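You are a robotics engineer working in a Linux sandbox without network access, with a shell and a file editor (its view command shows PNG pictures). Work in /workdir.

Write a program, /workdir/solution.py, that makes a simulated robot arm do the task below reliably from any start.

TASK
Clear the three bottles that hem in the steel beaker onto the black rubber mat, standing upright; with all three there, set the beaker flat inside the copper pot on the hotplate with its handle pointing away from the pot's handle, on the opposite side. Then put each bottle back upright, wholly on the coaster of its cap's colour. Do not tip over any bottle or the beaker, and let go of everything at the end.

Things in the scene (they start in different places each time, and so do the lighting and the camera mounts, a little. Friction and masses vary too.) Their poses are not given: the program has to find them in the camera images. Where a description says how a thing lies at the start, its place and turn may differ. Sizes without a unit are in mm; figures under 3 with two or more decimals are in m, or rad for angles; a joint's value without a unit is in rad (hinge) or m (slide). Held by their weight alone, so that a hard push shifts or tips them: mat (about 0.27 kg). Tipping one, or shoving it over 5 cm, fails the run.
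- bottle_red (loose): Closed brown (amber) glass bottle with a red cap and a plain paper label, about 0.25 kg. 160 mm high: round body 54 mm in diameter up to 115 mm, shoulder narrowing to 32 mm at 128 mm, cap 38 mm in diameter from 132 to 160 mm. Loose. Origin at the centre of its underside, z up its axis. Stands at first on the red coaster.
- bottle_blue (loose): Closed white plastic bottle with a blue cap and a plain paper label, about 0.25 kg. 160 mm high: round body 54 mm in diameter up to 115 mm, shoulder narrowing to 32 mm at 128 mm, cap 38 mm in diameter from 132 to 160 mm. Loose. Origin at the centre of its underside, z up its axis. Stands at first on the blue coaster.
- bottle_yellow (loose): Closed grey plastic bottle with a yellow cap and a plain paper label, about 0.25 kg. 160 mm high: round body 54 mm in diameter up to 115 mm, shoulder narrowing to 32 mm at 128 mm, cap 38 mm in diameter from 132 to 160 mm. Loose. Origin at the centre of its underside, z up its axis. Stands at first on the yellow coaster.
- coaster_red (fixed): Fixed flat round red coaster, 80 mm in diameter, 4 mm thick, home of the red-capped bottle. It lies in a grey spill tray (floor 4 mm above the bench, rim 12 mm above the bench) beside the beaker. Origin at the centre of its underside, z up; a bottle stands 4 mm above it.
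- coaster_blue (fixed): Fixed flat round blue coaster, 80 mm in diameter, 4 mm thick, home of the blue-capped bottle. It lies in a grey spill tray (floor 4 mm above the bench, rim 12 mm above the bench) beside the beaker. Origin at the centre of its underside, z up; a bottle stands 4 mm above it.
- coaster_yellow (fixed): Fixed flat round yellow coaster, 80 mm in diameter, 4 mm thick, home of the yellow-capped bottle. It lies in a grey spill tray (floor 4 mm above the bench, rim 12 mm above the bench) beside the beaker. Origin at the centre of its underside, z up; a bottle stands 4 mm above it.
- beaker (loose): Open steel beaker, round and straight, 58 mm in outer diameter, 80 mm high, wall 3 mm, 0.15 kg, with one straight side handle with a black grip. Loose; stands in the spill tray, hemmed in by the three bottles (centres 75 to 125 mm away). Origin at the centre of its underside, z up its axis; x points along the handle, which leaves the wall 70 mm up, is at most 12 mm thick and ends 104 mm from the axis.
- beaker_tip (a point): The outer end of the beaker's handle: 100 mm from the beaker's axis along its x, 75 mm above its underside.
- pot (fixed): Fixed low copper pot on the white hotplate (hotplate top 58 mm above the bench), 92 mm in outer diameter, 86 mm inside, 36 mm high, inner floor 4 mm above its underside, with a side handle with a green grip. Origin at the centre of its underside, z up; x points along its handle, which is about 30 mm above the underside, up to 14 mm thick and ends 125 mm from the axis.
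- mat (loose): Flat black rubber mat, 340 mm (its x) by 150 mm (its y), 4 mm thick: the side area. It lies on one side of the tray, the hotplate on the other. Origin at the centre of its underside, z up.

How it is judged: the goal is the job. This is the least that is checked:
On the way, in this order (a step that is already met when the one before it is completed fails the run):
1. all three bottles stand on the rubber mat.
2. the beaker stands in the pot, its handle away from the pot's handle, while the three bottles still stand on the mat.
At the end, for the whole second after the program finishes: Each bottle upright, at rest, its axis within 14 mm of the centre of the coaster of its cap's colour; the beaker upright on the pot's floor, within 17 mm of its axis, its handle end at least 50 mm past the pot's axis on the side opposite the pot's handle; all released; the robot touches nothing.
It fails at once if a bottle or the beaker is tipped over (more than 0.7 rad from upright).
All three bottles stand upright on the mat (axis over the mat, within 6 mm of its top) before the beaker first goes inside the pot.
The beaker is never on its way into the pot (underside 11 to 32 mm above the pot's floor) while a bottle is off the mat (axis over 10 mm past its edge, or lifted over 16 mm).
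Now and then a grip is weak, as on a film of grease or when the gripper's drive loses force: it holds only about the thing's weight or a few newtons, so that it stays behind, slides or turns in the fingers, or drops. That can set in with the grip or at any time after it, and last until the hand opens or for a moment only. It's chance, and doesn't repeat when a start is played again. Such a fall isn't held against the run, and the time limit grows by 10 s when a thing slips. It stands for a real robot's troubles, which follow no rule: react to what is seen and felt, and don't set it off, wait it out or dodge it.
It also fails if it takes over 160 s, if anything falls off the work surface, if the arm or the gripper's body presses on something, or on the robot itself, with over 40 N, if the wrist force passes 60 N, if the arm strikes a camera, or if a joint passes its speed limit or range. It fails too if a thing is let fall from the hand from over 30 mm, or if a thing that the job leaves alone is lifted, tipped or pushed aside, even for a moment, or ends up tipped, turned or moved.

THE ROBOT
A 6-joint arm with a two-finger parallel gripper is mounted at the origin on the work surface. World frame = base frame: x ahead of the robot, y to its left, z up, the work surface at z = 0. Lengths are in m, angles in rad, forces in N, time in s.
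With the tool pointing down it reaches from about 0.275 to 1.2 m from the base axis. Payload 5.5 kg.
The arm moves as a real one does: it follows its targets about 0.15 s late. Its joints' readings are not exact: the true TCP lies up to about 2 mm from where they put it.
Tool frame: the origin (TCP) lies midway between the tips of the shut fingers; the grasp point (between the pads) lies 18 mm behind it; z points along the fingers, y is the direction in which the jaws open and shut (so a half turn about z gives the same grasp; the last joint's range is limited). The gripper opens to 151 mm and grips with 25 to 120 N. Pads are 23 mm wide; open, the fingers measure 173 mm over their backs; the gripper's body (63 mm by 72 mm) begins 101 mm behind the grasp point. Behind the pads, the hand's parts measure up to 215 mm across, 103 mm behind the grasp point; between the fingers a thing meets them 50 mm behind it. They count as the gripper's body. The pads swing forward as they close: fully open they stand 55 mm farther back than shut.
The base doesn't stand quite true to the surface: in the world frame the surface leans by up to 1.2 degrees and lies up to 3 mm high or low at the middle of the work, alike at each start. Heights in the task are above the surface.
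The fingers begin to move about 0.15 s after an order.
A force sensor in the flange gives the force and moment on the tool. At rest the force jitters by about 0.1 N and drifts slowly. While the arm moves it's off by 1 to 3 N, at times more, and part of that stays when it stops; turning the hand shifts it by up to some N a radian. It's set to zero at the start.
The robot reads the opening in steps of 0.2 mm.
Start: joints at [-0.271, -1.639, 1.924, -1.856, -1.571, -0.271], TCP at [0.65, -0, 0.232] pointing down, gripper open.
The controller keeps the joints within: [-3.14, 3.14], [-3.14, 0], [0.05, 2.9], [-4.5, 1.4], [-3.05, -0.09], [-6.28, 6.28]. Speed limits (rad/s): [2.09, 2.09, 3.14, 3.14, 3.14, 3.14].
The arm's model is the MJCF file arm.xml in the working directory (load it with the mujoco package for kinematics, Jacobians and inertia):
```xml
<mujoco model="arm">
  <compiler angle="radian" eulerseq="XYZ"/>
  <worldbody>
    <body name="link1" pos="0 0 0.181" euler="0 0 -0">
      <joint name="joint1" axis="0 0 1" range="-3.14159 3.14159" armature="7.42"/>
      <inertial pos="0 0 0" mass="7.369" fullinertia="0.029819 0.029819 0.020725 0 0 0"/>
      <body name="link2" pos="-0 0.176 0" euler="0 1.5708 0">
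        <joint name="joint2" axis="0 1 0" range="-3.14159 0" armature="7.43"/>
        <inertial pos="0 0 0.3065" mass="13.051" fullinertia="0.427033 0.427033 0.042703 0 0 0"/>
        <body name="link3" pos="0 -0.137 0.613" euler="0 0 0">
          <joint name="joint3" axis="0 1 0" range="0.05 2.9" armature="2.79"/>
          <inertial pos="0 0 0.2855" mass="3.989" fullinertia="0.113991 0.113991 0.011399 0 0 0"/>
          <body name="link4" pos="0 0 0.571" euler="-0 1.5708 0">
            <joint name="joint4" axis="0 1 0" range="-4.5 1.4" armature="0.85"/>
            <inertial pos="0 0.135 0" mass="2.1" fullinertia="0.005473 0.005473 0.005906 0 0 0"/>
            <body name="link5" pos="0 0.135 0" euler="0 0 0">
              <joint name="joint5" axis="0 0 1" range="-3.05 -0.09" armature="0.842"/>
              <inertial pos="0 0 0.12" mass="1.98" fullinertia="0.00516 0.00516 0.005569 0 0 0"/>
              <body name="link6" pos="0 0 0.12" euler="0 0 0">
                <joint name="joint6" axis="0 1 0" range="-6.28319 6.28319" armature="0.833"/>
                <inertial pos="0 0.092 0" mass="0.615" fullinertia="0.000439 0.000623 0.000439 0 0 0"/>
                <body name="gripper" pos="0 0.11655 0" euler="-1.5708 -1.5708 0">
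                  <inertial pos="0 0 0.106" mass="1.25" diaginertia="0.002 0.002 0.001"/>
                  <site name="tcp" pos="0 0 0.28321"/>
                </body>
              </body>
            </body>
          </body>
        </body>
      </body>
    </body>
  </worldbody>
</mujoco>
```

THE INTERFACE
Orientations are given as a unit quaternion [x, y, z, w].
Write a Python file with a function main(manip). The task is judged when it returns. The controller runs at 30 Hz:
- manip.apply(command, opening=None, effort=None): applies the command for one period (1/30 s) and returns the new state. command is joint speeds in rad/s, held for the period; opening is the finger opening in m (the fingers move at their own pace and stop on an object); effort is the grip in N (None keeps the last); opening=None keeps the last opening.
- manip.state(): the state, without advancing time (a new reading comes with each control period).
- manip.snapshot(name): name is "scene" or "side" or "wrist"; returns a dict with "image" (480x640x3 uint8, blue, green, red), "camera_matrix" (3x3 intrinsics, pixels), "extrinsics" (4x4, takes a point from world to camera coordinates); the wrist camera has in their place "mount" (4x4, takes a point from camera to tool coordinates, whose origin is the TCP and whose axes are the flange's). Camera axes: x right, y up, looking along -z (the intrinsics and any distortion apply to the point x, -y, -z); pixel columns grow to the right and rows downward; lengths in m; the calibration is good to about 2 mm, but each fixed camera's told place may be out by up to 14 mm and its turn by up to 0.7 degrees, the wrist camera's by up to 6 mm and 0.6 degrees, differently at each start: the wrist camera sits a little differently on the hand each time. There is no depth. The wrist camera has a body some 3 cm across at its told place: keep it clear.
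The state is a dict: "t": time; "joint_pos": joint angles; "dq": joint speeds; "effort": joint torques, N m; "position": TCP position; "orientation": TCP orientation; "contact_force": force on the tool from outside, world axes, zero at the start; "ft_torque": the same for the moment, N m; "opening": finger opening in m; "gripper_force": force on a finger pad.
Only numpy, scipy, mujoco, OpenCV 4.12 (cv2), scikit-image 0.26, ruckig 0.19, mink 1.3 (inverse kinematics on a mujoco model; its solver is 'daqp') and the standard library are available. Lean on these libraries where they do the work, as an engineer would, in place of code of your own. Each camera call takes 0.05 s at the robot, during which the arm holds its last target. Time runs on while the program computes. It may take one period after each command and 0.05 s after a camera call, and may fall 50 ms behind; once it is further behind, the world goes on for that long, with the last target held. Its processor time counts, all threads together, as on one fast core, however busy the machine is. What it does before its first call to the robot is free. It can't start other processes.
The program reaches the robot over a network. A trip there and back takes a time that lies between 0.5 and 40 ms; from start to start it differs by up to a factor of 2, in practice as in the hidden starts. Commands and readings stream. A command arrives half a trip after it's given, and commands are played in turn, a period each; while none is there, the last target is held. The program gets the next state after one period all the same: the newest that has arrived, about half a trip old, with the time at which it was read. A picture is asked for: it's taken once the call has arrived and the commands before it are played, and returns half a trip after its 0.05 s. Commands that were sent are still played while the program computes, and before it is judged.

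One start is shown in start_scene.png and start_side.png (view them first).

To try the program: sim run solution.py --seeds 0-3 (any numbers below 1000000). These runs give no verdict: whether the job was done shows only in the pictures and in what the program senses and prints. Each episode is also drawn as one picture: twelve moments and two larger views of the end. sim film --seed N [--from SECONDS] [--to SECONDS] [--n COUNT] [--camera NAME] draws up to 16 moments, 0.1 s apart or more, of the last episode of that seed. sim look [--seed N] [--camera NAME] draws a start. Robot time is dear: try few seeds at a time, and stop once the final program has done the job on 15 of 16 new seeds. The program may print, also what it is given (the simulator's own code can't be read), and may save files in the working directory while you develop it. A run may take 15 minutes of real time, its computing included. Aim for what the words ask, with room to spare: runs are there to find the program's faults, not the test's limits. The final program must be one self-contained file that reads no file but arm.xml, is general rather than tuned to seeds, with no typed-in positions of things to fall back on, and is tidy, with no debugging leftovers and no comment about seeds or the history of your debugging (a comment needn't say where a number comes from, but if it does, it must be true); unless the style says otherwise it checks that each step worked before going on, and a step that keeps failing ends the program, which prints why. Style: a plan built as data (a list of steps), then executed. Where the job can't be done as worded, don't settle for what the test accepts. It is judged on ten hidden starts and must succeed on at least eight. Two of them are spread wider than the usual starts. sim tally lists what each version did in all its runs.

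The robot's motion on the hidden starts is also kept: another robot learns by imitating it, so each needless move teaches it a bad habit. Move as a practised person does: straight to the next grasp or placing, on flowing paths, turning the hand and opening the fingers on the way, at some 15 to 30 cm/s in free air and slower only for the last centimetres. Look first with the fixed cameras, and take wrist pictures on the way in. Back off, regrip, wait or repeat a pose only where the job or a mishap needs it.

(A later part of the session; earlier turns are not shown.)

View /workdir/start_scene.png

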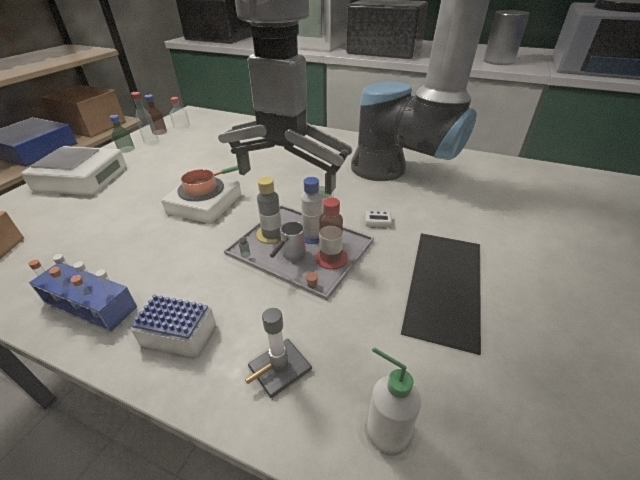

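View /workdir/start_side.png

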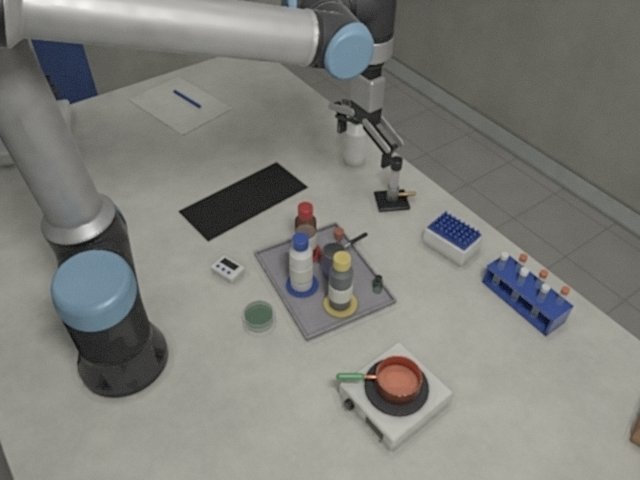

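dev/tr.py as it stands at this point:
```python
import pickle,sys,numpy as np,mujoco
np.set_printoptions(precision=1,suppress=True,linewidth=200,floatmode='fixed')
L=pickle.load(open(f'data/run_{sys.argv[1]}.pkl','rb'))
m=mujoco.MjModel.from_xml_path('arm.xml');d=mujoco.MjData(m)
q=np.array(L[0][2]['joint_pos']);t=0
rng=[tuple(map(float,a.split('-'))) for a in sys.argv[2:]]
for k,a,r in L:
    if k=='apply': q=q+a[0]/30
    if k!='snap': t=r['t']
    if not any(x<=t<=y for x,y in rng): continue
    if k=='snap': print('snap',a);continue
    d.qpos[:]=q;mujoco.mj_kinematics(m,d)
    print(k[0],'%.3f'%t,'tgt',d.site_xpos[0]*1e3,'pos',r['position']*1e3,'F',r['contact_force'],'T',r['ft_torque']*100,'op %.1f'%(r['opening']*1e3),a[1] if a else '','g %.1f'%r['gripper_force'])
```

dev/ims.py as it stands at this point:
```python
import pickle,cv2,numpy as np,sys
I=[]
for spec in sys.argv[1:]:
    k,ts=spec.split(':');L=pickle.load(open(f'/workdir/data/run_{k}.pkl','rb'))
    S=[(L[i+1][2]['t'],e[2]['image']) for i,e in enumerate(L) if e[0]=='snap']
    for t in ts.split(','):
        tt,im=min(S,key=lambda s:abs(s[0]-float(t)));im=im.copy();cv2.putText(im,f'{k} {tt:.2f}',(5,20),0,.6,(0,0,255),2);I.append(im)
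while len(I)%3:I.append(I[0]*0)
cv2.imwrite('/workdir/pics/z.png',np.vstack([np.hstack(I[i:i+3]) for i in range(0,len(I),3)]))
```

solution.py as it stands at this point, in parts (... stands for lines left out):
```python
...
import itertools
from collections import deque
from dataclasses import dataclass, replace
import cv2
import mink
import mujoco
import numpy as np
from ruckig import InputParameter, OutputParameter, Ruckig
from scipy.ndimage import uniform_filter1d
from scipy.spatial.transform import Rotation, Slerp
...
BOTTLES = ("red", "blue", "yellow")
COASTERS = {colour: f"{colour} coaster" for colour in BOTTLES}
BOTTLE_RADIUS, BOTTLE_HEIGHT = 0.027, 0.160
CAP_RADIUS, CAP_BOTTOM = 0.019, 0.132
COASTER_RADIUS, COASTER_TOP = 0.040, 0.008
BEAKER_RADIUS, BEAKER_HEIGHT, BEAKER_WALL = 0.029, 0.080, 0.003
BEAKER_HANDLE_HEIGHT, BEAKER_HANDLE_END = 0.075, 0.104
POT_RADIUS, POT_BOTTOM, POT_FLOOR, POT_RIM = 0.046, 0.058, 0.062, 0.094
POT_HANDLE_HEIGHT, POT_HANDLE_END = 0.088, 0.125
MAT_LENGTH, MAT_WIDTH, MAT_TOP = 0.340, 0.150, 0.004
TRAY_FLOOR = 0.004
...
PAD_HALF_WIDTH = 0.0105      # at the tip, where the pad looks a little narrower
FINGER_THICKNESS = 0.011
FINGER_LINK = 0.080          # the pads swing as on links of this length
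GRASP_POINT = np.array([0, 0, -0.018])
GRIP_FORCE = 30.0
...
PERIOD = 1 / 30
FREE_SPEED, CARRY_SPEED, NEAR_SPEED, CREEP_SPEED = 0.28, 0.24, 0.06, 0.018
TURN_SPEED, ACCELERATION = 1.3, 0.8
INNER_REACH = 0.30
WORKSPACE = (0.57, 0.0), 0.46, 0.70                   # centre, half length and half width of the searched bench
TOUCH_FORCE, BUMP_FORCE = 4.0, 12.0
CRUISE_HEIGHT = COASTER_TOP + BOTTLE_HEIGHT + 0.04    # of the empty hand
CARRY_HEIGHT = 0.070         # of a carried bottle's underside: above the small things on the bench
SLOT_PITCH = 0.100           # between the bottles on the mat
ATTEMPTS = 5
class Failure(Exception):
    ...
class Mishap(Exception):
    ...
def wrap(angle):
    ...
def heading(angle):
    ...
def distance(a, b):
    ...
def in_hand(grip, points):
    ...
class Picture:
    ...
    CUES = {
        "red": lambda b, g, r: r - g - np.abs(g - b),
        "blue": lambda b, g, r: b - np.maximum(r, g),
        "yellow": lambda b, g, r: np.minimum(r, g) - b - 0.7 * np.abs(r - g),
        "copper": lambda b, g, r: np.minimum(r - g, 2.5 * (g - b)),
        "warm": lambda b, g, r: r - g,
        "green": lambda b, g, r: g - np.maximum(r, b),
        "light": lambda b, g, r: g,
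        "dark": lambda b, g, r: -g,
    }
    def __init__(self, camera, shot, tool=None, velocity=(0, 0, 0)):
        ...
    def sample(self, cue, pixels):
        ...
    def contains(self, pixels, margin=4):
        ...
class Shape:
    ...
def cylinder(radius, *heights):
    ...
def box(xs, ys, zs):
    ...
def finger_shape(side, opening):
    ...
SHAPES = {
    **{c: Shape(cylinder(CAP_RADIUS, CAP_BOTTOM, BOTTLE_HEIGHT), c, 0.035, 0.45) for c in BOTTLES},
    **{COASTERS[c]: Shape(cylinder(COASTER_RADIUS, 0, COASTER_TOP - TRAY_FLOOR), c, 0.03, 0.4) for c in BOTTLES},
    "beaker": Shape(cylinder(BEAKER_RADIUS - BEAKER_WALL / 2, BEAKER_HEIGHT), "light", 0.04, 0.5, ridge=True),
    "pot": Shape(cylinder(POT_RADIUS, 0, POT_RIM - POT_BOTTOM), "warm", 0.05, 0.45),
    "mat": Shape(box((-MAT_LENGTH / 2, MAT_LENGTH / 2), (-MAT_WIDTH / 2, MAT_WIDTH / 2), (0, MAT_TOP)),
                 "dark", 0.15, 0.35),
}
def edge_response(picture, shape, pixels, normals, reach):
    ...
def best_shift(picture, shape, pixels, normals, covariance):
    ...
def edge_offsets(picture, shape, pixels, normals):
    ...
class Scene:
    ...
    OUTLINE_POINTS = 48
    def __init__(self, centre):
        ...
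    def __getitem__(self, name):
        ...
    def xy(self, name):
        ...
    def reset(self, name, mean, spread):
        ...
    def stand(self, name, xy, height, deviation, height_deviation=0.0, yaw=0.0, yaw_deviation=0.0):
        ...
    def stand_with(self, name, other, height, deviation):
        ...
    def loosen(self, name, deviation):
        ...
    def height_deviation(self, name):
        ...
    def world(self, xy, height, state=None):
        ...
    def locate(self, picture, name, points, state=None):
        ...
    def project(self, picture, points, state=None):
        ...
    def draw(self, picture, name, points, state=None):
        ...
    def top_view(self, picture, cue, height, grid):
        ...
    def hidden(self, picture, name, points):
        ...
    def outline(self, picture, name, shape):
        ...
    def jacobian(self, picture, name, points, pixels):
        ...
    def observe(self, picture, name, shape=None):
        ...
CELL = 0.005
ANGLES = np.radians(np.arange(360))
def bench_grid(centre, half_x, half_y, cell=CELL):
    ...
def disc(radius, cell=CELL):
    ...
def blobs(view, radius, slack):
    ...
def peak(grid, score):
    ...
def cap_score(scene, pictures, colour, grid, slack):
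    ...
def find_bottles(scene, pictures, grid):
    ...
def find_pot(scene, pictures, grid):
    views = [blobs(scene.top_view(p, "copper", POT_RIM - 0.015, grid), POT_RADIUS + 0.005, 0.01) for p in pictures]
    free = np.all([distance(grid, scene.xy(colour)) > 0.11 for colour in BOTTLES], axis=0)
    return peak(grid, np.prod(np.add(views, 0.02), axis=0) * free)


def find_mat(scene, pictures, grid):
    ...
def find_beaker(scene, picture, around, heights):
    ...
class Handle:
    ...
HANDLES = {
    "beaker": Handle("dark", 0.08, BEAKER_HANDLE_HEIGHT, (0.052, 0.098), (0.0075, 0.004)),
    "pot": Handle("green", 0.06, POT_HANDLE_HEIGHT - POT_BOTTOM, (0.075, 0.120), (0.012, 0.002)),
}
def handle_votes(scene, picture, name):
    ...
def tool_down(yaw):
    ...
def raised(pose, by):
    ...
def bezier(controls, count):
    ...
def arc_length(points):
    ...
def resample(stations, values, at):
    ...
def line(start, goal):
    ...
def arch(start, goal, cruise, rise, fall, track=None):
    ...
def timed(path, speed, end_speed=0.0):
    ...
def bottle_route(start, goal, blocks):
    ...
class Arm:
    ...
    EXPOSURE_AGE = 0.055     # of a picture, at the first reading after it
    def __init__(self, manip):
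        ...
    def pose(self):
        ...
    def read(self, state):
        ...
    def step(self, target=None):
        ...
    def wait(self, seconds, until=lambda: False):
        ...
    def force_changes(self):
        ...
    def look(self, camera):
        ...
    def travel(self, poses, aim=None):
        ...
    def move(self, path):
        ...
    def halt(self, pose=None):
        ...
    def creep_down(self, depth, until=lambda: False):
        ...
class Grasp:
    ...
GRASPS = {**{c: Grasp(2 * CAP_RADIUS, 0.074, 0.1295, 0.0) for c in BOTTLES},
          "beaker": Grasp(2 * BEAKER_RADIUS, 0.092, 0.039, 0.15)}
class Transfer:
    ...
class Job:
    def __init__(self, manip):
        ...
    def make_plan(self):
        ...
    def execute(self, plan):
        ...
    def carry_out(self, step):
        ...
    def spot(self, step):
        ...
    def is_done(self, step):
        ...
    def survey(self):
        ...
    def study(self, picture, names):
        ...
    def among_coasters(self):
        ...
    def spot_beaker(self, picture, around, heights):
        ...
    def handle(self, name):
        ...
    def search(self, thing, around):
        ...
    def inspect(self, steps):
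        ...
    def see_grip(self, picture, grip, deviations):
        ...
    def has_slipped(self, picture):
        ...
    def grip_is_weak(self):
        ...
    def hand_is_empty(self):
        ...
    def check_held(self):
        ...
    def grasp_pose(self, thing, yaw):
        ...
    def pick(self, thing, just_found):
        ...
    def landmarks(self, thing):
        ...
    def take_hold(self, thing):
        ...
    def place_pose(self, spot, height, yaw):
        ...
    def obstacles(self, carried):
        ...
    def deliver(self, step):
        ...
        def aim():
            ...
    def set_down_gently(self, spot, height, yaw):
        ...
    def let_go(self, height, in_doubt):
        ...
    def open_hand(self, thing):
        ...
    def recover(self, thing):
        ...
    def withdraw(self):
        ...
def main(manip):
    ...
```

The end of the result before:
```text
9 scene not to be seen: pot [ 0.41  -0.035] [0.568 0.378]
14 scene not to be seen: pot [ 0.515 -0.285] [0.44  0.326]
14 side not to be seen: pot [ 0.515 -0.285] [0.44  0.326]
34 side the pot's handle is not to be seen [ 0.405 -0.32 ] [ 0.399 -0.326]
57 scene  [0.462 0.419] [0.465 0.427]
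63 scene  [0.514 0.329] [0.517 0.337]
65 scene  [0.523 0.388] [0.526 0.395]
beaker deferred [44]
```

```bash
cd /workdir; sed -i 's/scene.xy(colour)) > 0.11 for/scene.xy(colour)) > 0.14 for/' solution.py
cat >> dev/rec.py <<'E'
import copy as _copy
def _lg(j,r,*a):
    if j.scene.picture is not None and 'beaker' in j.scene.standing and j.scene['beaker'][2]>.03 and not _PB:
        s=Scene((0,0));s.__dict__.update(j.scene.__dict__);s.mean=s.mean.copy();s.cov=s.cov.copy();s.loosen('pot',.004)
        ok=s.observe(s.picture,'pot',replace(SHAPES['pot'],share=.15));_PB.append(1)
        _print('beaker-pot as seen',ok,(s.xy('beaker')-s.xy('pot'))*1e3)
_PB=[]
_hook(Job,'let_go',_lg)
E
cat > dev/faults.py <<'E'
_F={}
_d0=Job.deliver
def _deliver(j,step):
    key=(step.thing,step.support);first=key not in _F;_F[key]=1;_F['now']=key if first else None
    try: return _d0(j,step)
    finally: _F['now']=None
Job.deliver=_deliver
_s0=Job.see_grip
Job.see_grip=lambda j,*a: None if _F.get('now')==('yellow','mat') else _s0(j,*a)
_h0=Job.handle
Job.handle=lambda j,n:_h0(j,n)+(.5 if n=='pot' and _F.get('now')==('beaker','pot') else 0)
_p0=Job.spot
Job.spot=lambda j,s:_p0(j,s)+((.008,.007) if _F.get('now')==('red','red coaster') else 0)
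_e0=Job.hand_is_empty
def _e(j):
    if _F.get('now')==('blue','mat') and distance(j.arm.target,j.scene.xy('blue'))>.1 and j.arm.state['position'][2]-j.scene.world(j.arm.target[:2],0.)[2]<.145: return True
    return _e0(j)
Job.hand_is_empty=_e
_i0=Job.inspect
def _i(j,st):
    r=_i0(j,st)
    if 'i' not in _F: _F['i']=1; return st[:1]
    return r
Job.inspect=_i
E
cat solution.py dev/rec.py dev/faults.py > dev/runf.py; sim run dev/runf.py --seeds 120
```

```text
seed 120: ran (56.93 s, 0.31 s of it while the program computed)
  peaks (forces smoothed over 0.04 s; joint_speed as a share of its limit): {'wrist_N': 20.46, 'joint_speed': 0.52}
  printed:
    7.5 yellow: the grip was in doubt, so it was set down gently
    18.7 blue: it slipped out of the fingers
    24.1 beaker: it slipped at the lift and was put back
    beaker-pot as seen True [-0.4 -1.6]
    44.9 red: the grip was in doubt, so it was set down gently
    53.8 blue: not on the blue coaster at the last look
    55.6 Done.
    LOG 2084317 touch [ 4.1  3.9 12.4 61.9  8.   8.   7.9  7.5] err [  1.3   0.6   0.7 405.1   1.    2.3  11.2   1.4   1.6   2.6   1.6   1.7   2.2   2.3   1.8   1.7] bench [ -4.4 -16.7  -3.6] hd -1
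seed 120 drawn, picture: /workdir/pics/film_80_120.png
1 run
```

View /workdir/pics/film_80_120.png

```bash
cd /workdir; awk '$1<3 || ($1>18 && $1<46)' data/run_2084317.txt | grep -v "^0.1.*study s"|cut -c1-170
```

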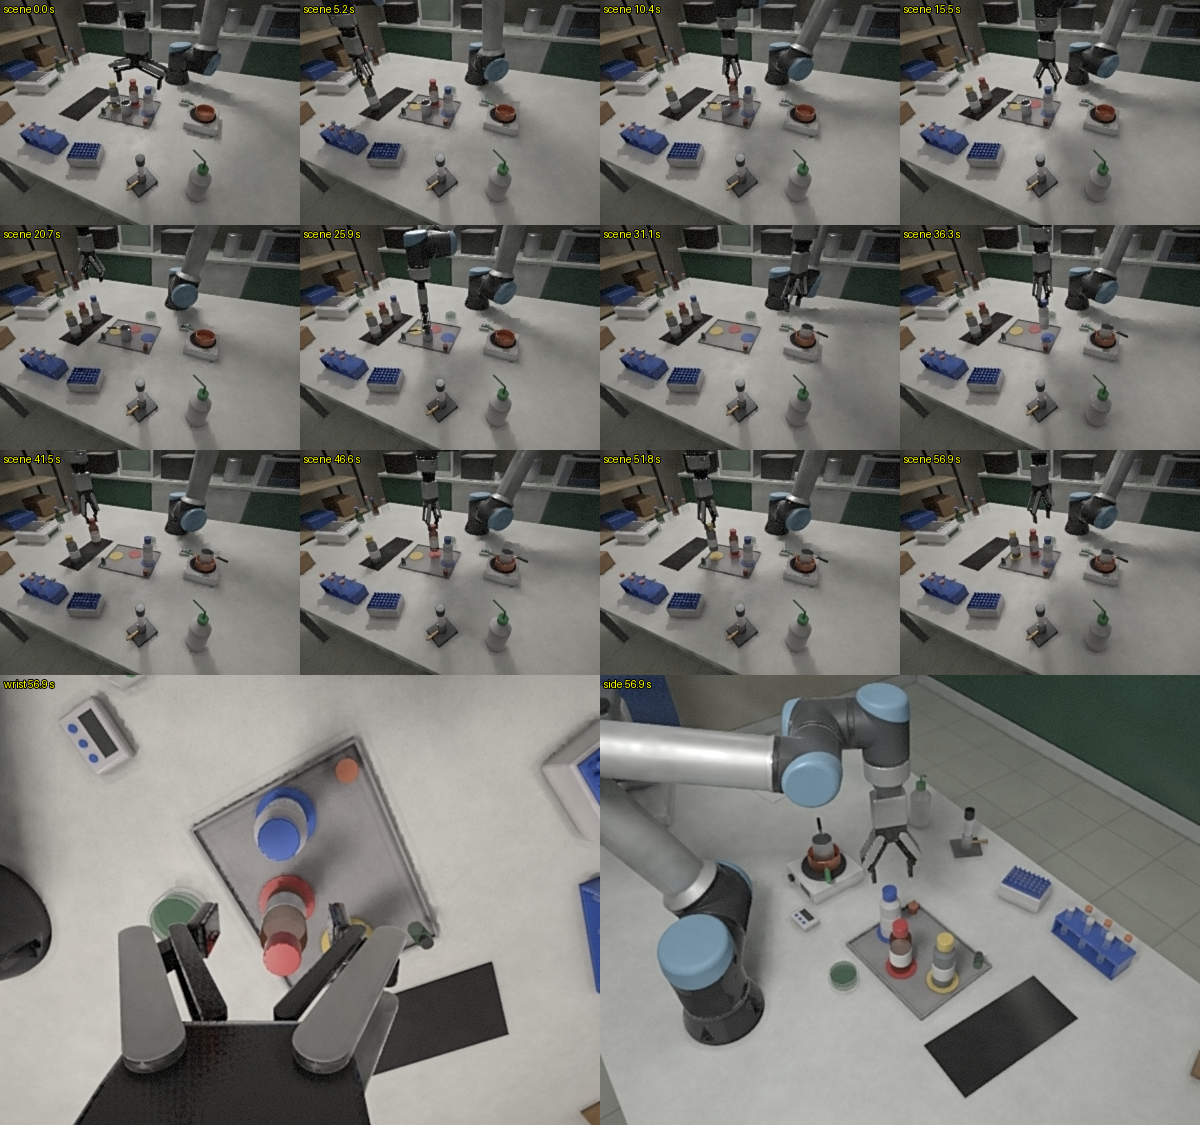

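```text
0.17 study wrist missed ['red coaster', 'yellow coaster', 'blue', 'yellow', 'mat', 'pot', 'beaker'] v 0.00  
1.73 study wrist missed ['pot', 'beaker'] v 0.27 dt 3 ('yellow', array([ 471.9, -253.4,    8. ])) 
2.73 grip yellow [-0.3  0.4  0.   0. ]
2.73 study wrist missed ['pot'] v 0.00  ('red coaster', array([ 414.7, -153.5,    4. ])) hb -73
2.73 HOLD ('yellow',) None op 36.5 g 30 [ -0.2   0.  130.1 -12.1]
2.73 route h 70 ratio 1.00
18.12 grip blue [-0.1  0.2  1.4  0. ]
18.12 study wrist missed [] v 0.24 dt 3 ('mat', array([ 491.8, -442.9,    0. ])) 
18.68 touch True height 12.4
18.72 PRINT blue: it slipped out of the fingers
20.38 DONE? blue mat True [ 0.6 -0.4]
20.38 PRINT blue: stands on the mat
21.94 study wrist missed ['mat', 'pot'] v 0.24 dt -2 ('beaker', array([ 516.5, -154.5,    4. ])) hb -73
23.03 grip beaker [ 0.8  0.3  0.  33.6]
23.03 study wrist missed ['blue coaster', 'mat', 'pot'] v 0.01  ('red coaster', array([ 413.9, -153.5,    4. ])) 
23.03 HOLD ('beaker',) None op 58.1 g 31 [-0.3  0.  39.8 -3.8]
23.43 grip beaker [ 0.6  0.7  0.  85.8]
24.05 study wrist missed [] v 0.00  ('beaker', array([ 514.1, -147.7,    4. ])) hb -55
24.05 PRINT beaker: it slipped at the lift and was put back
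24.05 DONE? beaker pot False [  75.8 -398. ]
25.27 study wrist missed ['mat', 'pot'] v 0.09 dt 4 ('beaker', array([ 514.8, -147.5,    4. ])) hb -55
26.37 grip beaker [0.5 0.3 0.  7.9]
26.37 study wrist missed ['blue coaster', 'mat', 'pot'] v 0.01  ('red coaster', array([ 413.6, -153.6,    4. ])) 
26.37 HOLD ('beaker',) None op 58.1 g 31 [-0.3  0.  39.8 -8.4]
26.79 grip beaker [0.4 0.3 0.6 7.8]
26.79 study wrist missed ['pot'] v 0.15  
28.23 grip beaker [ 0.3  0.3  0.8 16.9]
28.23 study wrist missed [] v 0.23 dt 8 ('pot', array([437.5, 251.3,  58. ])) 
28.78 grip beaker [0.2 0.2 0.8 4.7]
28.78 study wrist missed [] v 0.23 dt 10 ('pot', array([438.3, 252.3,  58. ])) 
29.75 touch True height 61.9
30.08 study wrist missed [] v 0.00  ('beaker', array([438.5, 251.5,  62. ])) hb 65
30.08 DONE? beaker pot True [ 0.5 -0.9]
30.08 PRINT beaker: stands on the pot
33.08 study wrist missed ['red coaster', 'blue coaster', 'pot'] v 0.28 dt 1 ('blue', array([ 391.3, -439.3,    4. ])) 
34.08 grip blue [1.2 0.  0.  0. ]
34.08 study wrist missed ['red coaster', 'blue coaster', 'yellow coaster', 'pot'] v 0.00  
34.08 HOLD ('blue',) None op 36.5 g 30 [  0.2   0.  130.2  -8.9]
34.08 route h 70 ratio 1.00
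34.50 grip blue [1.1 0.  0.3 0. ]
34.50 study wrist missed ['blue coaster'] v 0.15  
36.20 grip blue [ 1.1 -0.  -0.3  0. ]
36.20 study wrist missed [] v 0.23 dt 15 ('blue coaster', array([461.1, -46.6,   4. ])) 
37.43 touch True height 8.0
37.76 study wrist missed [] v 0.00  ('blue', array([459.3, -45.2,   8. ])) 
37.76 DONE? blue blue coaster True [-1.9  1.4]
37.76 PRINT blue: stands on the blue coaster
39.56 study wrist missed ['blue coaster', 'pot'] v 0.28 dt 10 ('red', array([ 490.7, -442.1,    4. ])) 
40.55 grip red [0.9 0.  0.  0. ]
40.55 study wrist missed ['red coaster', 'blue coaster', 'pot'] v 0.00  
40.55 HOLD ('red',) None op 36.5 g 30 [  0.2   0.  129.9  -9. ]
40.55 route h 70 ratio 1.00
40.98 grip red [0.9 0.  0.8 0. ]
40.98 study wrist missed ['red coaster'] v 0.15  
42.31 grip red [0.9 0.1 7.1 0. ]
42.31 study wrist missed [] v 0.23 dt 8 ('red coaster', array([ 414. , -153.3,    4. ])) 
42.51 grip red [0.8 0.1 7.1 0. ]
44.27 touch True height 8.0
44.90 study wrist missed [] v 0.00  ('red', array([ 422. , -145.5,    8. ])) 
44.90 PRINT red: the grip was in doubt, so it was set down gently
44.90 DONE? red red coaster False [8.  7.8]
45.53 grip red [-0.2  0.   0.   0. ]
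45.53 study wrist missed ['pot'] v 0.00  ('red coaster', array([ 414. , -153.2,    4. ])) 
45.53 HOLD ('red',) None op 36.5 g 30 [  0.1   0.  130.   -9.3]
45.53 route h 70 ratio 1.00
45.96 grip red [-0.2  0.1  0.2  0. ]
45.96 study wrist missed [] v 0.15 dt -0 ('red coaster', array([ 414. , -153.2,    4. ]))
```

```bash
cd /workdir; python dev/tr.py 2084317 22.9-23.8 26.2-26.9 40.5-42.3 | cut -c1-140 | sed 's/tgt \[[^]]*\]//'; python dev/ims.py 2084317:23.03,23.43,24.05,40.55,40.98,42.31
```

View /workdir/pics/z.png

```text
a 22.908  pos [ 517.2 -154.4   41.0] F [ 1.1 -1.7 -0.3] T [-1.5 -0.4  2.5] op 65.8 0.0 g 0.0
a 22.942  pos [ 517.2 -154.4   40.8] F [-1.4 -1.9  3.2] T [-21.2 121.0   2.6] op 60.4 0.0 g 1.7
a 22.975  pos [ 517.6 -154.7   41.1] F [ 1.3 -2.3  7.8] T [-8.2 16.0  0.3] op 58.1 0.0 g 30.7
snap wrist
s 23.033  pos [ 517.7 -154.8   41.1] F [-0.3 -0.4  9.7] T [44.0 72.2 -1.3] op 58.1  g 31.2
a 23.067  pos [ 517.8 -154.8   41.1] F [-0.0 -0.3 10.0] T [38.9 72.2 -0.6] op 58.1 0.0 g 31.2
a 23.100  pos [ 517.8 -154.8   41.1] F [-0.2 -0.3  9.1] T [36.6 67.7 -1.4] op 58.1 0.0 g 31.2
a 23.133  pos [ 517.7 -154.8   41.2] F [-1.1 -3.2  1.8] T [-50.8  67.3   2.0] op 58.1 0.0 g 31.5
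a 23.167  pos [ 517.5 -154.6   41.2] F [ 0.6 -1.9 -0.8] T [-11.1  -3.5   1.9] op 58.1 0.0 g 31.2
a 23.200  pos [ 517.3 -154.5   41.5] F [ 0.5 -1.3 -2.5] T [-1.6  7.8  3.2] op 58.2 0.0 g 25.3
a 23.233  pos [ 517.1 -154.3   42.2] F [ 1.6 -1.1 -1.5] T [ 13.2 -35.3   1.9] op 59.0 0.0 g 7.7
a 23.267  pos [ 517.0 -154.3   43.6] F [ 1.1 -1.5 -1.5] T [3.5 7.7 1.9] op 59.0 0.0 g 4.6
a 23.300  pos [ 517.1 -154.4   45.1] F [ 0.4 -1.2  2.6] T [ 2.0 17.8  1.3] op 59.0 0.0 g 3.4
a 23.333  pos [ 517.6 -154.6   45.5] F [ 1.5 -1.8  1.6] T [-5.2 -7.1  1.8] op 59.0 0.0 g 1.6
a 23.367  pos [ 517.6 -154.7   45.0] F [ 1.5 -1.4  0.3] T [-4.2  2.7  2.1] op 58.7 0.0 g 1.2
snap wrist
s 23.425  pos [ 517.4 -154.5   43.7] F [ 1.2 -1.4 -0.8] T [  6.3 -10.2   5.4] op 56.7  g 3.6
a 23.458  pos [ 517.3 -154.5   43.2] F [ 1.3 -1.3 -0.2] T [ 2.1 -1.2  4.9] op 56.4 0.092 g 3.6
a 23.492  pos [ 517.3 -154.5   42.9] F [ 0.9 -1.2  0.1] T [-2.4  2.5  3.4] op 56.4 0.092 g 3.1
a 23.525  pos [ 517.3 -154.5   42.6] F [ 1.1 -1.4  0.3] T [-3.4  5.4  2.0] op 56.4 0.092 g 3.1
a 23.558  pos [ 517.3 -154.5   42.5] F [ 0.7 -1.3  0.6] T [-3.4  6.0  2.0] op 56.4 0.092 g 3.1
a 23.592  pos [ 517.3 -154.5   42.4] F [ 0.9 -1.1  0.2] T [-0.5 -1.3  2.3] op 57.0 0.092 g 0.0
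a 23.625  pos [ 517.3 -154.5   42.3] F [ 0.5 -1.1  0.3] T [-0.3  0.9  1.9] op 61.4 0.092 g 0.0
a 23.658  pos [ 517.3 -154.5   42.3] F [ 0.7 -1.0  0.4] T [-0.5  0.6  2.3] op 66.7 0.092 g 0.0
a 23.692  pos [ 517.3 -154.5   42.2] F [ 0.7 -1.4  0.1] T [-1.1  0.8  2.3] op 72.1 0.092 g 0.0
a 23.725  pos [ 517.3 -154.5   42.2] F [ 1.0 -1.4  0.5] T [-1.9  0.8  2.3] op 77.5 0.092 g 0.0
a 23.758  pos [ 517.3 -154.5   42.2] F [ 0.9 -1.3  0.4] T [-1.9  0.4  2.3] op 82.7 0.092 g 0.0
a 23.792  pos [ 517.3 -154.5   42.2] F [ 0.9 -1.2  0.5] T [-0.6  1.1  2.0] op 88.1 0.092 g 0.0
a 26.208  pos [ 515.6 -147.3   42.0] F [ 1.0 -1.7 -0.4] T [-2.0 -1.3  2.0] op 71.0 0.0 g 0.0
a 26.242  pos [ 515.7 -147.3   41.6] F [ 1.3 -1.5  0.0] T [-3.0 -0.7  2.7] op 65.8 0.0 g 0.0
a 26.275  pos [ 515.7 -147.4   41.4] F [ 1.3 -1.3 -0.3] T [-1.7 -1.8  1.9] op 60.4 0.0 g 0.0
a 26.308  pos [ 516.1 -147.6   41.6] F [ 2.2 -1.4  7.4] T [-7.4  7.0  0.1] op 58.1 0.0 g 30.8
snap wrist
s 26.367  pos [ 516.3 -147.7   41.6] F [ 0.1  0.1 10.0] T [33.4 68.8 -1.4] op 58.1  g 31.2
a 26.400  pos [ 516.3 -147.8   41.6] F [ 0.3 -0.0 10.5] T [33.2 70.9 -1.4] op 58.1 0.0 g 31.2
a 26.433  pos [ 516.3 -147.8   41.6] F [-0.1  0.1  9.7] T [30.3 68.6 -0.8] op 58.1 0.0 g 31.2
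a 26.467  pos [ 516.3 -147.8   41.7] F [ 1.0 -0.8  6.6] T [ 4.8 27.3  0.1] op 58.1 0.0 g 30.9
a 26.500  pos [ 516.2 -147.7   41.8] F [ 1.6 -1.8  0.4] T [-18.8 -15.2   2.2] op 58.1 0.0 g 31.5
a 26.533  pos [ 515.9 -147.5   42.0] F [ 0.8 -1.1 -2.7] T [1.0 3.3 1.9] op 58.1 0.0 g 31.9
a 26.567  pos [ 515.6 -147.3   42.7] F [ 0.9 -0.9 -2.9] T [1.6 4.3 1.7] op 58.1 0.0 g 31.9
a 26.600  pos [ 515.5 -147.2   44.0] F [ 1.2 -1.7 -2.9] T [0.3 2.1 1.5] op 58.1 0.0 g 32.0
a 26.633  pos [ 515.4 -147.2   46.0] F [ 0.6 -2.3 -2.8] T [-0.1  1.4  1.1] op 58.1 0.0 g 32.0
a 26.667  pos [ 515.3 -147.1   48.8] F [ 0.6 -1.7 -3.1] T [-1.5  0.1  0.9] op 58.1 0.0 g 32.0
a 26.700  pos [ 515.3 -147.1   52.5] F [ 0.5 -1.9 -2.4] T [-1.2  1.5  1.7] op 58.1 0.0 g 32.0
a 26.733  pos [ 515.3 -147.1   56.9] F [ 0.7 -2.1 -2.3] T [0.1 0.1 2.2] op 58.1 0.0 g 32.0
snap wrist
s 26.792  pos [ 515.4 -147.2   66.5] F [ 0.8 -1.9 -0.3] T [3.4 6.4 2.6] op 58.1  g 31.9
a 26.825  pos [ 515.8 -147.4   71.9] F [ 0.8 -2.4 -0.5] T [-3.3 -4.7  2.2] op 58.1 0.0 g 32.0
a 26.858  pos [ 516.0 -147.5   76.4] F [ 0.9 -3.2 -2.1] T [-7.2 -7.7  2.3] op 58.1 0.0 g 32.0
a 26.892  pos [ 515.8 -147.3   81.0] F [ 0.5 -1.4 -3.0] T [-4.8  0.1  2.1] op 58.1 0.0 g 32.0
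s 40.550  pos [ 493.2 -441.9  133.5] F [-3.6  1.4  7.4] T [ 84.6 112.2  -1.7] op 36.5  g 30.0
a 40.583  pos [ 493.2 -441.9  133.5] F [-3.9  1.2  7.3] T [ 86.9 116.1  -1.7] op 36.5 0.0 g 30.1
a 40.617  pos [ 493.2 -441.9  133.5] F [-3.5  1.2  6.8] T [ 83.2 111.1  -1.7] op 36.5 0.0 g 30.1
a 40.650  pos [ 493.2 -441.9  133.5] F [-2.8  0.8  4.2] T [60.8 83.7 -1.0] op 36.5 0.0 g 29.8
a 40.683  pos [ 493.1 -441.7  133.6] F [-1.9 -0.4 -1.2] T [22.9 44.5 -0.6] op 36.3 0.0 g 30.4
a 40.717  pos [ 493.1 -441.5  133.9] F [-0.9 -0.5 -4.0] T [-3.2  1.8  0.4] op 36.3 0.0 g 30.7
a 40.750  pos [ 493.0 -441.4  134.5] F [-1.4 -0.5 -4.6] T [-0.1  3.2  0.2] op 36.3 0.0 g 30.7
a 40.783  pos [ 492.9 -441.3  135.8] F [-1.2 -0.2 -4.7] T [-0.4  3.0 -0.3] op 36.3 0.0 g 30.7
a 40.817  pos [ 492.9 -441.2  137.9] F [-1.7 -0.6 -4.2] T [-1.1  3.6  0.8] op 36.3 0.0 g 30.7
a 40.850  pos [ 492.8 -441.1  140.7] F [-2.0 -0.8 -4.9] T [-1.2  3.7  0.2] op 36.3 0.0 g 30.7
a 40.883  pos [ 492.8 -441.1  144.3] F [-2.3 -0.2 -5.5] T [-2.0  3.5 -0.2] op 36.3 0.0 g 30.7
a 40.917  pos [ 492.8 -441.1  148.8] F [-2.1 -0.7 -4.4] T [-0.3 14.0  1.3] op 36.3 0.0 g 30.0
snap wrist
s 40.983  pos [ 492.9 -440.8  159.3] F [-1.8 -0.2 -3.3] T [ 1.3 10.0  0.8] op 36.0  g 31.1
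a 41.017  pos [ 493.0 -440.7  164.1] F [-1.8 -0.3 -1.4] T [-1.4  1.2  0.2] op 36.0 0.0 g 30.9
a 41.050  pos [ 493.0 -440.5  168.0] F [-1.5 -0.5 -3.5] T [-25.3  -5.9   1.1] op 36.0 0.0 g 30.8
a 41.083  pos [ 492.7 -439.7  171.6] F [-1.3 -1.8 -4.0] T [-30.4  -2.1   0.6] op 36.0 0.0 g 30.8
a 41.117  pos [ 492.3 -438.2  175.3] F [-1.3 -2.3 -3.5] T [-33.3  -1.7  -0.4] op 36.0 0.0 g 30.8
a 41.150  pos [ 491.7 -435.9  179.3] F [-1.7 -2.4 -3.3] T [-40.6  -3.9   0.2] op 36.0 0.0 g 30.8
a 41.183  pos [ 491.0 -432.7  183.2] F [-0.9 -2.0 -3.4] T [-44.4  -5.5   0.6] op 36.0 0.0 g 30.8
a 41.217  pos [ 490.0 -428.6  186.9] F [-0.7 -1.7 -3.2] T [-42.6  -5.6   0.5] op 36.0 0.0 g 30.8
a 41.250  pos [ 488.9 -423.6  190.2] F [-0.2 -1.6 -2.5] T [-36.7  -4.9  -0.4] op 36.0 0.0 g 30.8
a 41.283  pos [ 487.5 -417.7  192.9] F [-1.0 -1.2 -2.0] T [-27.9  -2.9   0.0] op 36.0 0.0 g 30.8
a 41.317  pos [ 486.0 -411.2  195.0] F [-0.7 -0.9 -1.9] T [-20.2  -2.8   0.5] op 36.0 0.0 g 30.8
a 41.350  pos [ 484.4 -404.3  196.6] F [-0.9 -1.3 -2.5] T [-16.2  -1.5   0.6] op 36.0 0.0 g 30.8
a 41.383  pos [ 482.7 -397.1  197.8] F [-0.3 -1.1 -2.8] T [-11.1   1.2  -0.2] op 36.0 0.0 g 30.8
a 41.417  pos [ 480.9 -389.6  198.5] F [-1.1 -1.4 -2.3] T [-6.8  1.2 -0.0] op 36.0 0.0 g 30.8
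a 41.450  pos [ 479.1 -382.1  199.0] F [-1.4 -1.0 -3.3] T [-5.1  2.4  0.2] op 36.0 0.0 g 30.8
a 41.483  pos [ 477.3 -374.4  199.3] F [-1.8 -1.4 -3.1] T [-2.8  1.9  0.0] op 36.0 0.0 g 30.8
a 41.517  pos [ 475.4 -366.7  199.5] F [-1.8 -0.6 -3.5] T [-2.3  2.2  0.9] op 36.0 0.0 g 30.8
a 41.550  pos [ 473.6 -358.9  199.6] F [-1.5 -0.3 -2.8] T [-1.7  2.9 -0.0] op 36.0 0.0 g 30.8
a 41.583  pos [ 471.8 -351.2  199.7] F [-2.4 -0.6 -4.3] T [-2.6  4.0  0.1] op 36.0 0.0 g 30.8
a 41.617  pos [ 469.9 -343.4  199.7] F [-1.2 -0.0 -3.4] T [-1.8  2.2  0.3] op 36.0 0.0 g 30.8
a 41.650  pos [ 468.0 -335.6  199.8] F [-0.4 -0.2 -2.8] T [-1.7  3.5 -0.3] op 36.0 0.0 g 30.8
a 41.683  pos [ 466.2 -327.9  199.8] F [-0.7 -0.6 -3.0] T [-1.4  2.7  0.3] op 36.0 0.0 g 30.8
a 41.717  pos [ 464.3 -320.1  199.8] F [-1.4 -1.2 -3.1] T [-1.7  2.7 -0.2] op 36.0 0.0 g 30.8
a 41.750  pos [ 462.5 -312.3  199.8] F [-1.3 -0.4 -3.1] T [-1.7  3.9 -0.1] op 36.0 0.0 g 30.8
a 41.783  pos [ 460.6 -304.5  199.9] F [-1.6 -0.6 -2.3] T [-1.3  2.8  0.5] op 36.0 0.0 g 30.8
a 41.817  pos [ 458.8 -296.7  199.8] F [-1.9 -0.2 -2.8] T [-1.0  3.1  0.8] op 36.0 0.0 g 30.8
a 41.850  pos [ 456.9 -289.0  199.9] F [-1.5 -0.6 -2.1] T [-1.6  3.5 -0.2] op 36.0 0.0 g 30.8
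a 41.883  pos [ 455.1 -281.2  199.9] F [-2.2 -0.4 -3.6] T [-2.0  3.6 -1.2] op 36.0 0.0 g 30.8
a 41.917  pos [ 453.2 -273.4  199.9] F [-2.1  0.5 -3.7] T [-1.1  3.3 -0.0] op 36.0 0.0 g 30.8
a 41.950  pos [ 451.4 -265.6  199.9] F [-1.3 -0.5 -2.1] T [-0.9  3.1  0.4] op 36.0 0.0 g 30.8
a 41.983  pos [ 449.5 -257.8  199.9] F [-2.3 -1.5 -2.8] T [-1.0  2.4  0.3] op 36.0 0.0 g 30.8
a 42.017  pos [ 447.7 -250.0  199.9] F [-1.5 -2.1 -3.3] T [-1.4  3.6 -0.6] op 36.0 0.0 g 30.8
a 42.050  pos [ 445.8 -242.2  199.9] F [-2.1 -0.8 -3.1] T [-0.7  2.2  0.4] op 36.0 0.0 g 30.8
a 42.083  pos [ 444.0 -234.5  199.8] F [-1.3 -0.1 -1.9] T [-1.1  2.3 -0.6] op 36.0 0.0 g 30.8
a 42.117  pos [ 442.1 -226.7  199.9] F [-1.1 -0.9 -3.4] T [-1.4  2.6  0.7] op 36.0 0.0 g 30.8
a 42.150  pos [ 440.3 -218.9  199.8] F [-2.0 -0.4 -4.0] T [-1.0  2.5  0.1] op 36.0 0.0 g 30.8
a 42.183  pos [ 438.4 -211.1  199.8] F [-1.4 -0.7 -3.9] T [-0.7  2.8  0.6] op 36.0 0.0 g 30.8
a 42.217  pos [ 436.6 -203.4  199.6] F [-2.0 -1.1 -3.2] T [-0.2  3.2  0.5] op 36.0 0.0 g 30.8
a 42.250  pos [ 434.8 -195.7  199.2] F [-2.0 -1.1 -2.6] T [2.9 3.3 0.3] op 36.0 0.0 g 30.8
snap wrist
```

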